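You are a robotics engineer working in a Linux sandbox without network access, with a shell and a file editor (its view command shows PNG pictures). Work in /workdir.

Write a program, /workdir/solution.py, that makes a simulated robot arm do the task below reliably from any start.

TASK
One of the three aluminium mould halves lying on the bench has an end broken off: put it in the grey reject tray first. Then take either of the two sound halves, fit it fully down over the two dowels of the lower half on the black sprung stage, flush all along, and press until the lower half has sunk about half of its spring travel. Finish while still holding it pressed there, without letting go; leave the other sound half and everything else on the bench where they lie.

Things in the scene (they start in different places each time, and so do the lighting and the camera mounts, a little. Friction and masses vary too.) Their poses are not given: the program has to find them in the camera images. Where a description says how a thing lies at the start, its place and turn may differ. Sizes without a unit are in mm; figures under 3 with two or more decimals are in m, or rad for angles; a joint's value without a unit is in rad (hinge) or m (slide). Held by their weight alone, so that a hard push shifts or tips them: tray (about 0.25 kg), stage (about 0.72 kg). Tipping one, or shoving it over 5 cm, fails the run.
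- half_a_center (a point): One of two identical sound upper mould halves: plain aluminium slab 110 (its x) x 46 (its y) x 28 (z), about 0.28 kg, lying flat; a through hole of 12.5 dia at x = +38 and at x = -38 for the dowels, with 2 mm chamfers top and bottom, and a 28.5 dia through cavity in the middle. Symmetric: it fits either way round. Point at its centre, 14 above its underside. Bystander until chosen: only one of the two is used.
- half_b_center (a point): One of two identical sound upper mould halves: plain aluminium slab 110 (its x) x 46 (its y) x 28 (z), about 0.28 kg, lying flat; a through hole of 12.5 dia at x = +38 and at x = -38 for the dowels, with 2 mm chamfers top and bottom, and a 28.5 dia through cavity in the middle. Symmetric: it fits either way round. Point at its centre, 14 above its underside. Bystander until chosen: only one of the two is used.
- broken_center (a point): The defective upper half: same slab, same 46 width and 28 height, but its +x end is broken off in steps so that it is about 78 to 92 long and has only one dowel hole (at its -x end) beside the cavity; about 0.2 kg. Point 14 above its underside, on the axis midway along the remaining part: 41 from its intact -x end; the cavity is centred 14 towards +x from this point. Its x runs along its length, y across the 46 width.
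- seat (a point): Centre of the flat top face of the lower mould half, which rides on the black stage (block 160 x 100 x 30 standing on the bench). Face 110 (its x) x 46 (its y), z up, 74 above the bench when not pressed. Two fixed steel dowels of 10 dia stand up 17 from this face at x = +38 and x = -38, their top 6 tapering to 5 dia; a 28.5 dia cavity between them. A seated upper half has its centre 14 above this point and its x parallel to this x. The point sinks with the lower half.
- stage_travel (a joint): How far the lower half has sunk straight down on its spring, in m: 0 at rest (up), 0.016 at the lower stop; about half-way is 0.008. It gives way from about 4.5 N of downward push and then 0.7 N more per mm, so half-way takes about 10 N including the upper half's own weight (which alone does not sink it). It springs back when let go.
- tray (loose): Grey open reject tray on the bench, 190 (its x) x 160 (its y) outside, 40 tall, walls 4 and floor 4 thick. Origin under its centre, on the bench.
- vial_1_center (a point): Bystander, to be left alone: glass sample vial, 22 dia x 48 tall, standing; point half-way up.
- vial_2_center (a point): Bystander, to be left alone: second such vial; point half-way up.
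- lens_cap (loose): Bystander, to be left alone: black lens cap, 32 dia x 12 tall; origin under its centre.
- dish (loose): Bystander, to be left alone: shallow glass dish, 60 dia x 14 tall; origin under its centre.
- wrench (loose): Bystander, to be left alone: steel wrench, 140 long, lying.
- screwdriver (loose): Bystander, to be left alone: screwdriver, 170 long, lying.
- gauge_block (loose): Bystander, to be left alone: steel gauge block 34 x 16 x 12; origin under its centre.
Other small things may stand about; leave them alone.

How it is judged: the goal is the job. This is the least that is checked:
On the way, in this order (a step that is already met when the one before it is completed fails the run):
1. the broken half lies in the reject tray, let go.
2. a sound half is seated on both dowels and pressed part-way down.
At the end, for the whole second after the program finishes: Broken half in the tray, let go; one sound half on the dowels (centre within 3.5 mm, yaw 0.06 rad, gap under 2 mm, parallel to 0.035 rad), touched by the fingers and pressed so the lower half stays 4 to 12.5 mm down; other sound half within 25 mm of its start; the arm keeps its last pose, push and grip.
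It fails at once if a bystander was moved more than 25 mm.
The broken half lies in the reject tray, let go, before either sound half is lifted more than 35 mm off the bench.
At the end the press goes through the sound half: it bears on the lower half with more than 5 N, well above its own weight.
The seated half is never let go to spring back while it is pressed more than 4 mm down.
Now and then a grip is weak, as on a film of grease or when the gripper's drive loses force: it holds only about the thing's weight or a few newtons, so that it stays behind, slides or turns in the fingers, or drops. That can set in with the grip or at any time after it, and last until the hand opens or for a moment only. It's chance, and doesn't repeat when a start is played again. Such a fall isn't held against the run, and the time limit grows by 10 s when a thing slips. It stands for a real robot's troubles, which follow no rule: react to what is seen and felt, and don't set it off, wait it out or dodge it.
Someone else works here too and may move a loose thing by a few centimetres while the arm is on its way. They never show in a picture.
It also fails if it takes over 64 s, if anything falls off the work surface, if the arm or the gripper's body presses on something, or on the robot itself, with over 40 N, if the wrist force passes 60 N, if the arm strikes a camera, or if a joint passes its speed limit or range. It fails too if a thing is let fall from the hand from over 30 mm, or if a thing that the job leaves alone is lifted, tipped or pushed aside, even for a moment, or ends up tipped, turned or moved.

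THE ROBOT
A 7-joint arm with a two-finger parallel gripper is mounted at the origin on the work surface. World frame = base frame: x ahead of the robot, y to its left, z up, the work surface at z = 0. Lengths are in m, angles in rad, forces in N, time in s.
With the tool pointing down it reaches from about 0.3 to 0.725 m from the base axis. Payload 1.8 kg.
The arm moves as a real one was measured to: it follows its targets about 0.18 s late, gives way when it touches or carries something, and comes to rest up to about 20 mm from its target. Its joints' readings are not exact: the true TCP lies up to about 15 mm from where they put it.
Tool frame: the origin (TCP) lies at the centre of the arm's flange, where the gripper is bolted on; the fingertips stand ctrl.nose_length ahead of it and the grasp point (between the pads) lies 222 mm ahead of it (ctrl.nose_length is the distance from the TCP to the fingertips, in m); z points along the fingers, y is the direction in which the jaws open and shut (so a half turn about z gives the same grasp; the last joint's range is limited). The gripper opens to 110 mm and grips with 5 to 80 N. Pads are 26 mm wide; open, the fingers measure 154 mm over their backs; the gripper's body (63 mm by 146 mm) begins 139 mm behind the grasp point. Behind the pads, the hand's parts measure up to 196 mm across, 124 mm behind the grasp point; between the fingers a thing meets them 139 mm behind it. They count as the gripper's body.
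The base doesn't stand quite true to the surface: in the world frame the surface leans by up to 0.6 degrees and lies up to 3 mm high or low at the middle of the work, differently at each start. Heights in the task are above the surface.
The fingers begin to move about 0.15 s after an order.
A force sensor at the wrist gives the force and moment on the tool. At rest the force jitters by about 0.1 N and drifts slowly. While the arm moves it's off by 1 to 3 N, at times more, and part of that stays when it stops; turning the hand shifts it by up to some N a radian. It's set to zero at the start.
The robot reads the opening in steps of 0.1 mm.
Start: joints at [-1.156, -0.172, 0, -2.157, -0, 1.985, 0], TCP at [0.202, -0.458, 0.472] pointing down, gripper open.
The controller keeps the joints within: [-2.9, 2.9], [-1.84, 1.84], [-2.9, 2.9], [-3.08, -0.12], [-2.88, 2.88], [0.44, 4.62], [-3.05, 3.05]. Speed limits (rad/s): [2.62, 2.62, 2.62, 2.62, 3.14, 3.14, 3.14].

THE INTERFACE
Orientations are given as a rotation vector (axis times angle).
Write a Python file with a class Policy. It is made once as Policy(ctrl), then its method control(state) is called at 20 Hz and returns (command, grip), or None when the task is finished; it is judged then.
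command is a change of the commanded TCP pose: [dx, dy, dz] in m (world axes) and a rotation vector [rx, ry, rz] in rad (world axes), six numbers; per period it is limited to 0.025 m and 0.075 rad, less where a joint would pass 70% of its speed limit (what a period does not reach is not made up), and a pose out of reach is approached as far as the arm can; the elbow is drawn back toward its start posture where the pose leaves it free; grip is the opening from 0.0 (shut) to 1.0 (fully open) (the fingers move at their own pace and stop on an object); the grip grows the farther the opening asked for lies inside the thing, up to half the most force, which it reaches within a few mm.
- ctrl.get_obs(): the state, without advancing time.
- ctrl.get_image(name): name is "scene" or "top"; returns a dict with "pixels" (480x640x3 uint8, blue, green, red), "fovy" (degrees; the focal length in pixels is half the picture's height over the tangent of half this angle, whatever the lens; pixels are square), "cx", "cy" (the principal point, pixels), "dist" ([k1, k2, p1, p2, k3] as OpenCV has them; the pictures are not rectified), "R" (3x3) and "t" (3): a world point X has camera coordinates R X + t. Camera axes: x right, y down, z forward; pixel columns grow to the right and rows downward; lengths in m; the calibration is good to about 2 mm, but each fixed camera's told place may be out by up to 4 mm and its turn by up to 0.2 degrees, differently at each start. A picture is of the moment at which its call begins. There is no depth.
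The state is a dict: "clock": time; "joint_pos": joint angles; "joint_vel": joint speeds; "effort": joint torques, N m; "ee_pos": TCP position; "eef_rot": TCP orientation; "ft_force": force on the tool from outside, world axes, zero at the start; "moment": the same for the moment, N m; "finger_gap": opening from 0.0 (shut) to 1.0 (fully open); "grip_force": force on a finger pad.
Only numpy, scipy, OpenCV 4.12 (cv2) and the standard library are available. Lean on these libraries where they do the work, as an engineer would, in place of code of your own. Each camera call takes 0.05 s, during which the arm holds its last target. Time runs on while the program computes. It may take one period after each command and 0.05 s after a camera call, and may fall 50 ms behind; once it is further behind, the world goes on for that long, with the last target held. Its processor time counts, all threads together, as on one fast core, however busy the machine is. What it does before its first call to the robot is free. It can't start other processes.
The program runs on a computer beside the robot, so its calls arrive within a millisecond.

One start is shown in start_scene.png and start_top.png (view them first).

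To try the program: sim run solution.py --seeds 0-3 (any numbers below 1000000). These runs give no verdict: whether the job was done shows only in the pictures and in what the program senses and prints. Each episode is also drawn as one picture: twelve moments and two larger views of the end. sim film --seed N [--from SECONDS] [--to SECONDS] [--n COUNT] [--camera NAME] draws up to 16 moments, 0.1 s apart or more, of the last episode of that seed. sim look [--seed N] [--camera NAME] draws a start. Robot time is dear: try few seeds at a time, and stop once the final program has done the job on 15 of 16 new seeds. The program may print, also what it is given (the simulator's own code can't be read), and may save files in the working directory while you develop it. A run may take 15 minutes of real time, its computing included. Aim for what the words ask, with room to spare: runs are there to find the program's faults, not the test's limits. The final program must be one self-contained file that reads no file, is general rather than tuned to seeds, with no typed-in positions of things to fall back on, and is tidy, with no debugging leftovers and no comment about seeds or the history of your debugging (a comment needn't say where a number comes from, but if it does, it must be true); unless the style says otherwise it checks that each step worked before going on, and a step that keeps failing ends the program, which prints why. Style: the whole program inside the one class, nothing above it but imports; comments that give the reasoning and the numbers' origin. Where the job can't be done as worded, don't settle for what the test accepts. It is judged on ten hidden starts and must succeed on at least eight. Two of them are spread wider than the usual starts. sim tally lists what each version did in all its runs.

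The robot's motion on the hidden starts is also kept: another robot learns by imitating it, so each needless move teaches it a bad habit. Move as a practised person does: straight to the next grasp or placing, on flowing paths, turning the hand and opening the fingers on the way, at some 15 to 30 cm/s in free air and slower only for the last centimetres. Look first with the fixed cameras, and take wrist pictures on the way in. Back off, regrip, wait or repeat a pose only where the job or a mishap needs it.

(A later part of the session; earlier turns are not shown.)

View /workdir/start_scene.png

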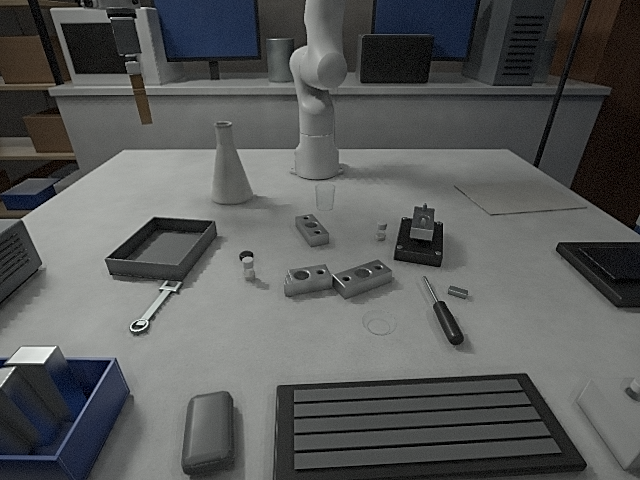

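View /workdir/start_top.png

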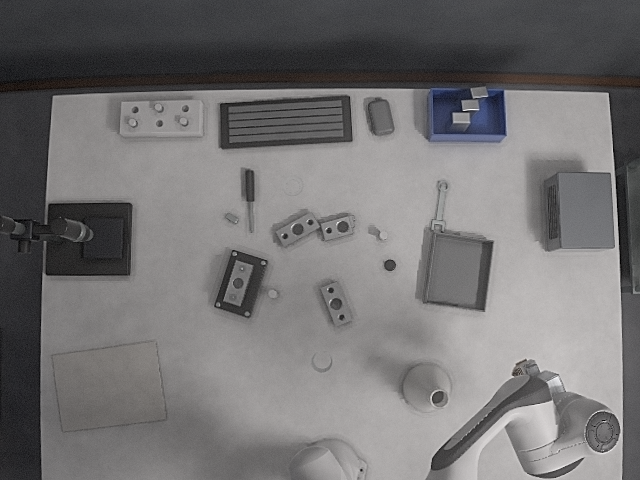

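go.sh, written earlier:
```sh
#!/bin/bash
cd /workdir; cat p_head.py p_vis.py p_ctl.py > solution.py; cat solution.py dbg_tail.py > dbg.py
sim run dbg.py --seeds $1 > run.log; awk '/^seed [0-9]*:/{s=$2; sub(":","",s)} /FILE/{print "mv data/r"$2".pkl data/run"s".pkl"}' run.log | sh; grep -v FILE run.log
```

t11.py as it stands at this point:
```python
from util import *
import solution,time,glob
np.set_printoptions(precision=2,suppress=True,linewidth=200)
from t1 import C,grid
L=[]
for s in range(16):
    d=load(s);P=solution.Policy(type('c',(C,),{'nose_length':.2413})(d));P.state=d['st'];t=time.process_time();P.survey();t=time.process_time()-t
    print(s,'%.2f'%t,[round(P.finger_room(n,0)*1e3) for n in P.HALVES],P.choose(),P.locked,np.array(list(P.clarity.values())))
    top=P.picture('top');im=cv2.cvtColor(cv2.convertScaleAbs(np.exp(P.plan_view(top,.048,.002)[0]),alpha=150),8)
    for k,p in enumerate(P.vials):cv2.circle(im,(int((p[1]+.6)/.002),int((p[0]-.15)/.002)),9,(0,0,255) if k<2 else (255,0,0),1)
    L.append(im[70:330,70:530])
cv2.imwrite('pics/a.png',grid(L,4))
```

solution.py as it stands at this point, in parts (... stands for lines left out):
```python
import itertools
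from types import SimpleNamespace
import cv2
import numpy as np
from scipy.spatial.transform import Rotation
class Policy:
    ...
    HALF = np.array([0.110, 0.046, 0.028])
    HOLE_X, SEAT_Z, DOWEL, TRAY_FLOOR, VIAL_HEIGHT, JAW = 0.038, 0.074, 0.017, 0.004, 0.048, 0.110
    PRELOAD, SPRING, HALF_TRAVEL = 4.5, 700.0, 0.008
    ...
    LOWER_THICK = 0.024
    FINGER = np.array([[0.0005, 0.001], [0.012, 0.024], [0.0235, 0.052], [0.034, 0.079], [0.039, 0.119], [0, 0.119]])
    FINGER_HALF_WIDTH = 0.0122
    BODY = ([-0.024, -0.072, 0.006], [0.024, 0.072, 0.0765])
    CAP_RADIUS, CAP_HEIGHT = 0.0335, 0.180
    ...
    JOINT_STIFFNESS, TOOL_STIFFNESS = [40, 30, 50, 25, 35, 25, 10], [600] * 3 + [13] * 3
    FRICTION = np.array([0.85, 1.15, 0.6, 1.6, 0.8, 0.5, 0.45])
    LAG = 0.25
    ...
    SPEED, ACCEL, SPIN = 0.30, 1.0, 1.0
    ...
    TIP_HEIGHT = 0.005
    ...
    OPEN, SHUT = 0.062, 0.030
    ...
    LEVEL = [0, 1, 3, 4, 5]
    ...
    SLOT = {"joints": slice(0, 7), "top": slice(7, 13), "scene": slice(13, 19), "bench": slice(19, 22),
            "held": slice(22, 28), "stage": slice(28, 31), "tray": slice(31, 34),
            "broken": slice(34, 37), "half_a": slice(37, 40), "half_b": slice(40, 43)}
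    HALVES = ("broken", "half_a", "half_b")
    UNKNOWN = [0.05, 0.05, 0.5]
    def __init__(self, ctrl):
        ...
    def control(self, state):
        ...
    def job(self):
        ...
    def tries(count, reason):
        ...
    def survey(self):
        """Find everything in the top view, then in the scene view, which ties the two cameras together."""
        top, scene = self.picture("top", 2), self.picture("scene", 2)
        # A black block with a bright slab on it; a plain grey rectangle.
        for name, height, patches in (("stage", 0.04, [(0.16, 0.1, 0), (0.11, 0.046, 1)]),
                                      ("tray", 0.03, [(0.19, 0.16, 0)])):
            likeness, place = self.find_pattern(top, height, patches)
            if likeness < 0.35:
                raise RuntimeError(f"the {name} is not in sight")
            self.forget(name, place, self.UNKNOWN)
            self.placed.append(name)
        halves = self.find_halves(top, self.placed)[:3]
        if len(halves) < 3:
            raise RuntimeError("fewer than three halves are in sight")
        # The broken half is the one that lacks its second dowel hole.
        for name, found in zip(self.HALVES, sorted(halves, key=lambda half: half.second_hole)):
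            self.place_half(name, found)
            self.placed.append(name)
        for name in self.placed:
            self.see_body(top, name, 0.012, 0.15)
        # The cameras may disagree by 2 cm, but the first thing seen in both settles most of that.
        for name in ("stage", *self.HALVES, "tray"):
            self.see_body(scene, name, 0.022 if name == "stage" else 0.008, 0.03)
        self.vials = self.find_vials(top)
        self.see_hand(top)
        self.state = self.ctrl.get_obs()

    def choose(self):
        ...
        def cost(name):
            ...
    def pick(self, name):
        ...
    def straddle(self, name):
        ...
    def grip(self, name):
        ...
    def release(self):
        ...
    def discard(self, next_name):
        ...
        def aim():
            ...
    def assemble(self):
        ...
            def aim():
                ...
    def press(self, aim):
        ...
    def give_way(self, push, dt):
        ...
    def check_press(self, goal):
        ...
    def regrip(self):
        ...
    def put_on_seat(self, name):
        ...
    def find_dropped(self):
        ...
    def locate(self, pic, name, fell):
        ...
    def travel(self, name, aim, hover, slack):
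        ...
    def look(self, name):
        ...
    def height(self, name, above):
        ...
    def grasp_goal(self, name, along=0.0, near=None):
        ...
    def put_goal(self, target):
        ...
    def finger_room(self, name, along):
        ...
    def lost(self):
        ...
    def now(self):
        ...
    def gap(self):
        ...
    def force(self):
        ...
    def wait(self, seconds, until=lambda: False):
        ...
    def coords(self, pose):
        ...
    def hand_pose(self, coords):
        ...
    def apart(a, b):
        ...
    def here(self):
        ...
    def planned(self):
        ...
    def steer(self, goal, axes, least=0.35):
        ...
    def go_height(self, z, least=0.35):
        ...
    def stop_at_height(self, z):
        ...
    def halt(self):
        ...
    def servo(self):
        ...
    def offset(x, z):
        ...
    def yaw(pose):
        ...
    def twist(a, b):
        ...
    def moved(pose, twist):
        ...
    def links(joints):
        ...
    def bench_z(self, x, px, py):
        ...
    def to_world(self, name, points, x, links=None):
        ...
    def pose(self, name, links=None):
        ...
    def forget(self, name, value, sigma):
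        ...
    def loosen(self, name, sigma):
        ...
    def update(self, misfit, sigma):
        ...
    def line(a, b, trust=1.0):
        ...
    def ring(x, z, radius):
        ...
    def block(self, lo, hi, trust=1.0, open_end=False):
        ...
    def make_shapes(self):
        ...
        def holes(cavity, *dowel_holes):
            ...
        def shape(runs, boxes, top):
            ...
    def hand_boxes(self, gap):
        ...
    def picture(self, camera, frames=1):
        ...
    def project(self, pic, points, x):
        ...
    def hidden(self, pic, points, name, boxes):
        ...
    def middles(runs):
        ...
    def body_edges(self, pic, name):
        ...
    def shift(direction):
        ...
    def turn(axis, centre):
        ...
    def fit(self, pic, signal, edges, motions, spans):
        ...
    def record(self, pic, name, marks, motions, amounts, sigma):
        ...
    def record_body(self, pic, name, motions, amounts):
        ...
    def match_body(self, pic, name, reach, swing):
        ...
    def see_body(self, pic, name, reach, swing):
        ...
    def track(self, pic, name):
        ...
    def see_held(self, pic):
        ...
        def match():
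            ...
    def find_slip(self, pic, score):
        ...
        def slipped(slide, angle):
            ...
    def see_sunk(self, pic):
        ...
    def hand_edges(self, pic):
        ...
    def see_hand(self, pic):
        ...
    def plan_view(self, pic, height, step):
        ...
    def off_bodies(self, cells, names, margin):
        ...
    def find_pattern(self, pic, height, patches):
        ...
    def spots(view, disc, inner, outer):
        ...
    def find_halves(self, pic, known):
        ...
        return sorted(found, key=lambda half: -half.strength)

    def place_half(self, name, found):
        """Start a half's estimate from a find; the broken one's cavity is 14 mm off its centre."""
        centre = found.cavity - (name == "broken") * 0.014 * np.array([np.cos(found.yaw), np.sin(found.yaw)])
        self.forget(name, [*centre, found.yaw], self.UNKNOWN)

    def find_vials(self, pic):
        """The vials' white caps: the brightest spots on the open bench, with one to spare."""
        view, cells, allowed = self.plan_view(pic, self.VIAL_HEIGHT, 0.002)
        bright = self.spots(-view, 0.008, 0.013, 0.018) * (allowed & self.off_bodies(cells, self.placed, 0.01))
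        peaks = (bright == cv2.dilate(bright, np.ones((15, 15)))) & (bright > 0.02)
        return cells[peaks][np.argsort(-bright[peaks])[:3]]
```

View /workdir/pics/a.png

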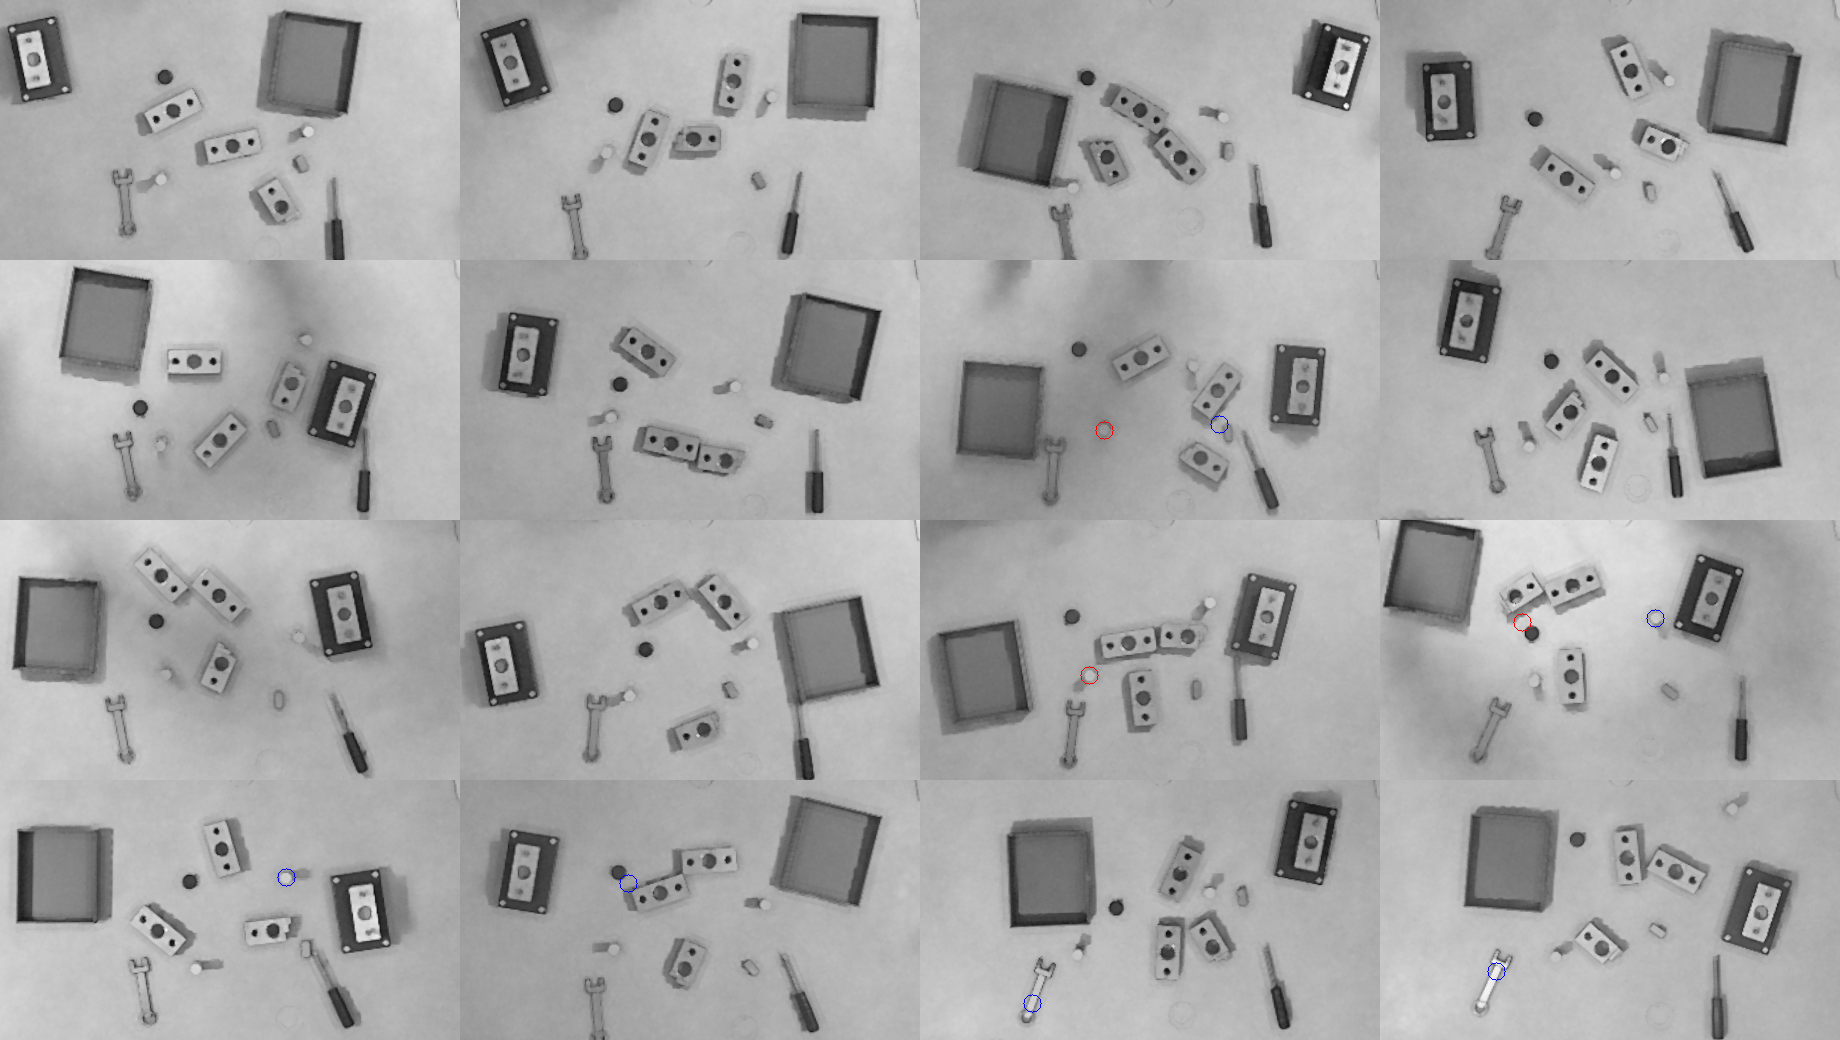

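```bash
cd /workdir; python3 - <<'E'
s=open('solution.py').read()
a=s.index("    def find_vials")
s=s[:a]+'''    def find_vials(self, *pics):
        """Vials near the halves, by the rim of the white cap, which both cameras show at the same place."""
        gx, gy = np.mgrid[-7:8, -7:8] * 0.002
        rim = np.exp(-np.square((np.hypot(gx, gy) - 0.011) / 0.0015))
        inward, score = -np.array([gx, gy]) / 0.011 * rim / rim.sum(), 0
        for pic in pics:
            view, cells, _ = self.plan_view(pic, self.VIAL_HEIGHT, 0.002)
            slopes = np.array(np.gradient(view))
            # The cap is barely brighter than the bench: the slope's direction counts, hardly its size.
            slopes /= np.hypot(*slopes) + 0.02
            score += sum(cv2.filter2D(slope, -1, part) for slope, part in zip(slopes, inward)) / len(pics)
        score *= self.off_bodies(cells, self.placed, 0.008) & ~self.off_bodies(cells, self.HALVES, 0.1)
        self.vs = np.sort(score[(score == cv2.dilate(score, np.ones((11, 11))))])[::-1][:5]
        return cells[(score == cv2.dilate(score, np.ones((11, 11)))) & (score > 0.2)]
'''
s=s.replace("self.find_vials(top)","self.find_vials(top, scene)")
open('solution.py','w').write(s)
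E
sed -i 's/np.array(list(P.clarity.values()))/P.vs/; s/ if k<2 else (255,0,0)//' t11.py; OMP_NUM_THREADS=1 python3 t11.py
```

View /workdir/pics/a.png

```text
0 0.83 [100, 38, 46] half_b {'top'} [0.82 0.7  0.37 0.35 0.31]
1 0.80 [33, 26, 35] half_b {'top'} [0.4  0.4  0.36 0.36 0.34]
2 0.83 [30, 42, 28] half_a {'top'} [0.63 0.43 0.39 0.35 0.35]
3 0.85 [45, 34, 36] half_b {'top'} [0.55 0.54 0.35 0.34 0.33]
4 0.83 [31, 29, 34] half_b {'top'} [0.42 0.42 0.38 0.37 0.36]
5 0.84 [43, 38, 38] half_b {'top'} [0.56 0.37 0.36 0.34 0.33]
6 0.76 [25, 28, 30] half_a {'top'} [0.55 0.47 0.39 0.37 0.35]
7 0.79 [36, 30, 40] half_b {'top'} [0.42 0.37 0.35 0.32 0.29]
8 0.82 [100, 40, 28] half_a {'top'} [0.51 0.39 0.35 0.33 0.3 ]
9 0.79 [37, 29, 26] half_a {'top'} [0.65 0.58 0.35 0.3  0.3 ]
10 0.79 [35, 32, 34] half_a {'top'} [0.7  0.55 0.33 0.32 0.31]
11 0.84 [38, 38, 28] half_a {'top'} [0.46 0.44 0.43 0.41 0.39]
12 0.82 [39, 33, 28] half_a {'top'} [0.73 0.69 0.35 0.35 0.32]
13 0.85 [91, 27, 25] half_a {'top'} [0.59 0.55 0.38 0.33 0.32]
14 0.90 [25, 34, 30] half_a {'top'} [0.51 0.35 0.31 0.31 0.3 ]
15 0.79 [41, 27, 28] half_b {'top'} [0.38 0.31 0.3  0.29 0.28]
```

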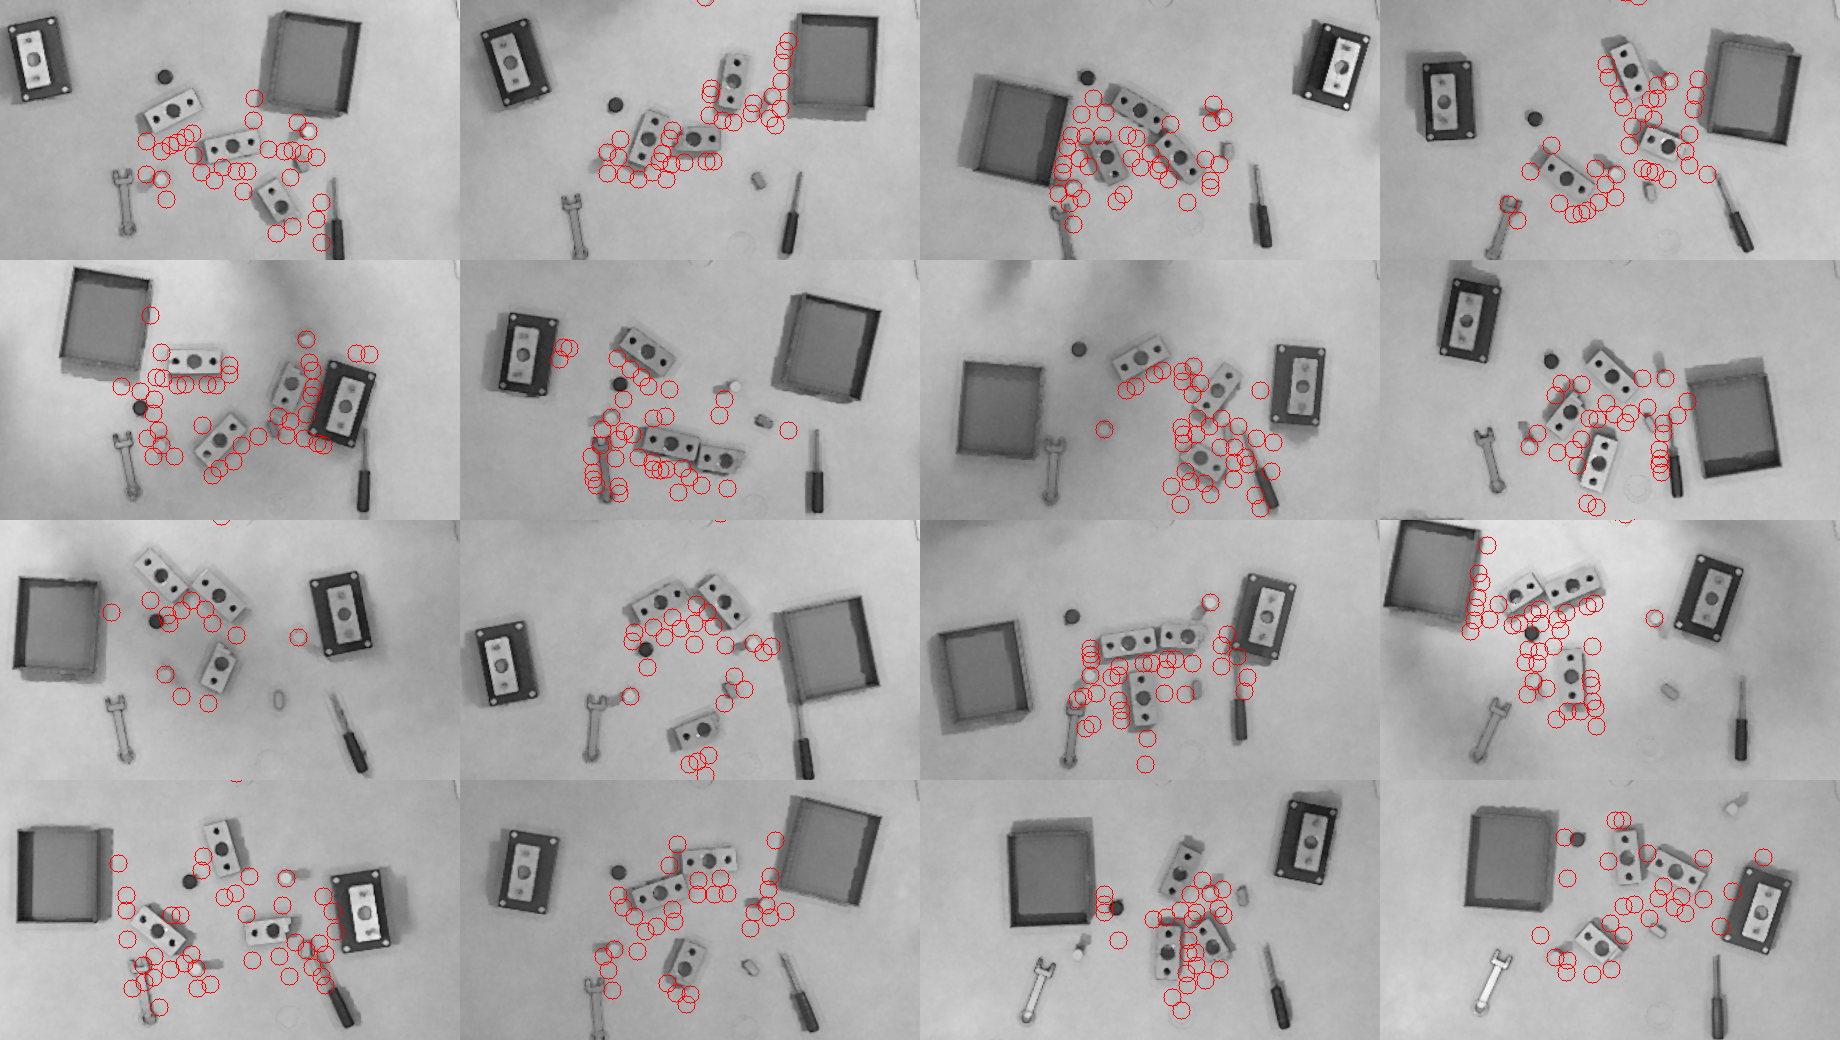

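```bash
cd /workdir; python3 - <<'E'
s=open('solution.py').read()
a=s.index("    def find_vials")
s=s[:a]+'''    def find_vials(self, pic):
        """The two vials, by the rim of the white cap, which is brighter inside nearly all the way round."""
        view, cells, allowed = self.plan_view(pic, self.VIAL_HEIGHT, 0.002)
        # The cap is barely brighter than the bench: the slope's direction counts, hardly its size.
        slopes = np.float32(np.gradient(view))
        slopes /= np.hypot(*slopes) + 0.02
        inward = []
        for turn in np.radians(np.arange(0, 360, 30)):
            dx, dy = np.cos(turn), np.sin(turn)
            to_rim = np.float32([[1, 0, -dy * 0.0115 / 0.002], [0, 1, -dx * 0.0115 / 0.002]])
            inward.append(cv2.warpAffine(np.float32(-dx * slopes[0] - dy * slopes[1]), to_rim, view.shape[::-1]))
        score = np.sort(inward, axis=0)[1:8].mean(0) * (allowed & self.off_bodies(cells, self.placed, 0.008))
        peaks = (score == cv2.dilate(score, np.ones((11, 11)))) & (score > 0.1)
        self.vs = np.sort(score[peaks])[::-1][:5]
        return cells[peaks][np.argsort(-score[peaks])[:2]]
'''
s=s.replace("self.find_vials(top, scene)","self.find_vials(top)")
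open('solution.py','w').write(s)
E
OMP_NUM_THREADS=1 python3 t11.py
```

View /workdir/pics/a.png

```text
0 0.89 [100, 100, 100] half_b {'top'} [0.78 0.77 0.71 0.55 0.49]
1 0.92 [100, 73, 100] half_b {'top'} [0.59 0.51 0.47 0.45 0.41]
2 0.80 [76, 84, 100] half_b {'top'} [0.75 0.69 0.59 0.5  0.48]
3 0.76 [100, 100, 100] half_b {'top'} [0.69 0.61 0.58 0.57 0.56]
4 0.75 [60, 100, 100] half_a {'top'} [0.71 0.56 0.53 0.5  0.43]
5 0.78 [100, 100, 100] half_b {'top'} [0.81 0.71 0.57 0.52 0.5 ]
6 0.81 [100, 100, 100] half_a {'top'} [0.59 0.59 0.55 0.51 0.44]
7 0.79 [69, 100, 85] half_a {'top'} [0.63 0.62 0.49 0.48 0.44]
8 0.90 [100, 100, 100] half_b {'top'} [0.67 0.52 0.48 0.46 0.42]
9 0.84 [100, 100, 100] half_a {'top'} [0.72 0.71 0.7  0.55 0.5 ]
10 0.86 [100, 100, 58] half_a {'top'} [0.76 0.73 0.65 0.61 0.46]
11 0.78 [100, 100, 100] half_a {'top'} [0.63 0.62 0.58 0.5  0.46]
12 0.88 [100, 100, 100] half_b {'top'} [0.77 0.77 0.65 0.52 0.48]
13 0.78 [100, 100, 100] half_a {'top'} [0.73 0.65 0.51 0.5  0.45]
14 0.90 [62, 60, 63] half_b {'top'} [0.64 0.5  0.42 0.41 0.4 ]
15 0.84 [100, 100, 43] half_a {'top'} [0.63 0.54 0.49 0.47 0.41]
```

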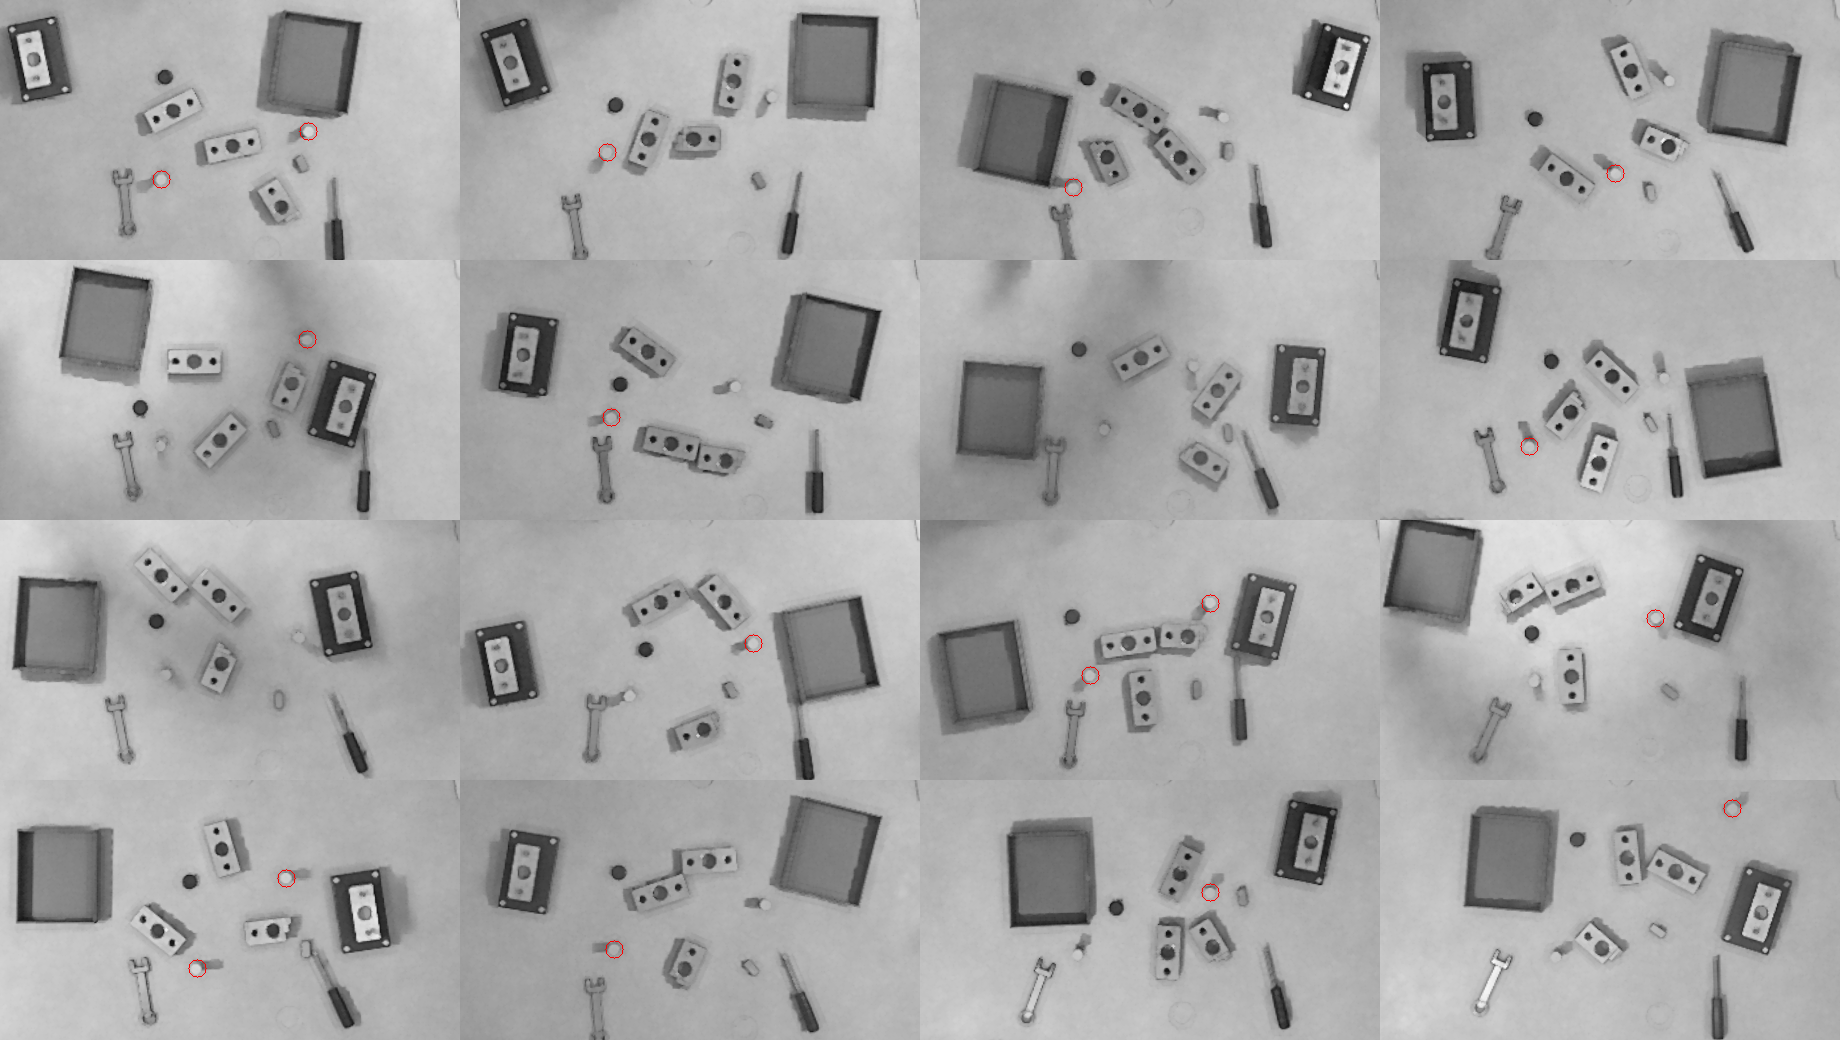

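```bash
cd /workdir; python3 - <<'E'
s=open('solution.py').read()
s=s.replace("""        score = np.sort(inward, axis=0)[1:8].mean(0) * (allowed & self.off_bodies(cells, self.placed, 0.008))
""","""        beside = self.off_bodies(cells, self.placed, 0.008) & ~self.off_bodies(cells, self.HALVES, 0.08)
        score = np.sort(inward, axis=0)[1:8].mean(0) * beside
""").replace("(score > 0.1)","(score > 0.3)").replace("view, cells, allowed = self.plan_view(pic, self.VIAL","view, cells, _ = self.plan_view(pic, self.VIAL").replace("The two vials, by the rim of the white cap, which is","Vials beside the halves, by the white cap's rim, which is")
open('solution.py','w').write(s)
E
OMP_NUM_THREADS=1 python3 t11.py; sed -i '/self.vs = /d' solution.py; ./go.sh 0-3
```

View /workdir/pics/a.png

```text
0 0.77 [100, 100, 100] half_b {'top'} [0.33]
1 0.72 [100, 73, 66] half_b {'top'} [0.59 0.47 0.41 0.36 0.35]
2 0.75 [76, 31, 100] half_b {'top'} [0.69 0.37 0.34 0.31]
3 0.67 [100, 100, 100] half_b {'top'} [0.69 0.58 0.31]
4 0.75 [28, 100, 100] half_a {'top'} [0.71 0.4  0.35 0.32 0.31]
5 0.75 [100, 100, 33] half_a {'top'} [0.71 0.31]
6 0.76 [72, 100, 100] half_a {'top'} [0.55 0.38 0.37 0.33 0.33]
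7 0.75 [69, 100, 85] half_a {'top'} [0.63 0.33]
8 0.78 [100, 100, 40] half_a {'top'} [0.42 0.33]
9 0.84 [100, 100, 100] half_a {'top'} [0.71 0.35]
10 0.82 [100, 100, 58] half_a {'top'} [0.76 0.73 0.37 0.35 0.33]
11 0.78 [31, 100, 62] half_a {'top'} [0.58 0.31]
12 0.76 [100, 58, 100] half_b {'top'} [0.77 0.47 0.35]
13 0.78 [100, 100, 100] half_a {'top'} [0.73 0.51]
14 0.83 [37, 60, 30] half_a {'top'} [0.64 0.36 0.34]
15 0.80 [100, 100, 31] half_a {'top'} [0.41 0.41 0.32]
seed 0: ran (20.07 s, 0.92 s of it while the program computed)
  peaks (forces smoothed over 0.04 s; joint_speed as a share of its limit): {'wrist_N': 12.25, 'joint_speed': 0.52}
  printed:
    Pressed: the lower half is seen 8.6 mm down. 1.4963185348177963 [ -0.4  -1.9 -10.4  -5.1 -12.8   1.3]
seed 1: ran (19.26 s, 0.66 s of it while the program computed)
  peaks (forces smoothed over 0.04 s; joint_speed as a share of its limit): {'wrist_N': 9.42, 'joint_speed': 0.51}
  printed:
    Pressed: the lower half is seen 8.6 mm down. 1.6392440324014983 [ -0.6  -0.3 -10.3   0.3 -11.3   1.3]
seed 2: ran (19.14 s, 0.74 s of it while the program computed)
  peaks (forces smoothed over 0.04 s; joint_speed as a share of its limit): {'wrist_N': 7.83, 'joint_speed': 0.45}; upsets: ['broken was moved 19 mm at 2.9 s']
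  printed:
    broken has moved by 19 mm.
    Pressed: the lower half is seen 8.9 mm down. 1.4726889110539774 [  0.8  -0.5 -10.6   0.6 -12.    3.6]
seed 3: ran (19.37 s, 0.78 s of it while the program computed)
  peaks (forces smoothed over 0.04 s; joint_speed as a share of its limit): {'wrist_N': 8.73, 'joint_speed': 0.48}; upsets: ['broken was moved 25 mm at 3.3 s']
  printed:
    broken has moved by 25 mm.
    Pressed: the lower half is seen 9.4 mm down. 1.2987895521377075 [  0.7   1.  -10.3   1.8 -14.9   2.3]
seed 0 drawn, picture: /workdir/pics/film_22_0.png
seed 1 drawn, picture: /workdir/pics/film_22_1.png
seed 2 drawn, picture: /workdir/pics/film_22_2.png
seed 3 drawn, picture: /workdir/pics/film_22_3.png
4 run
```

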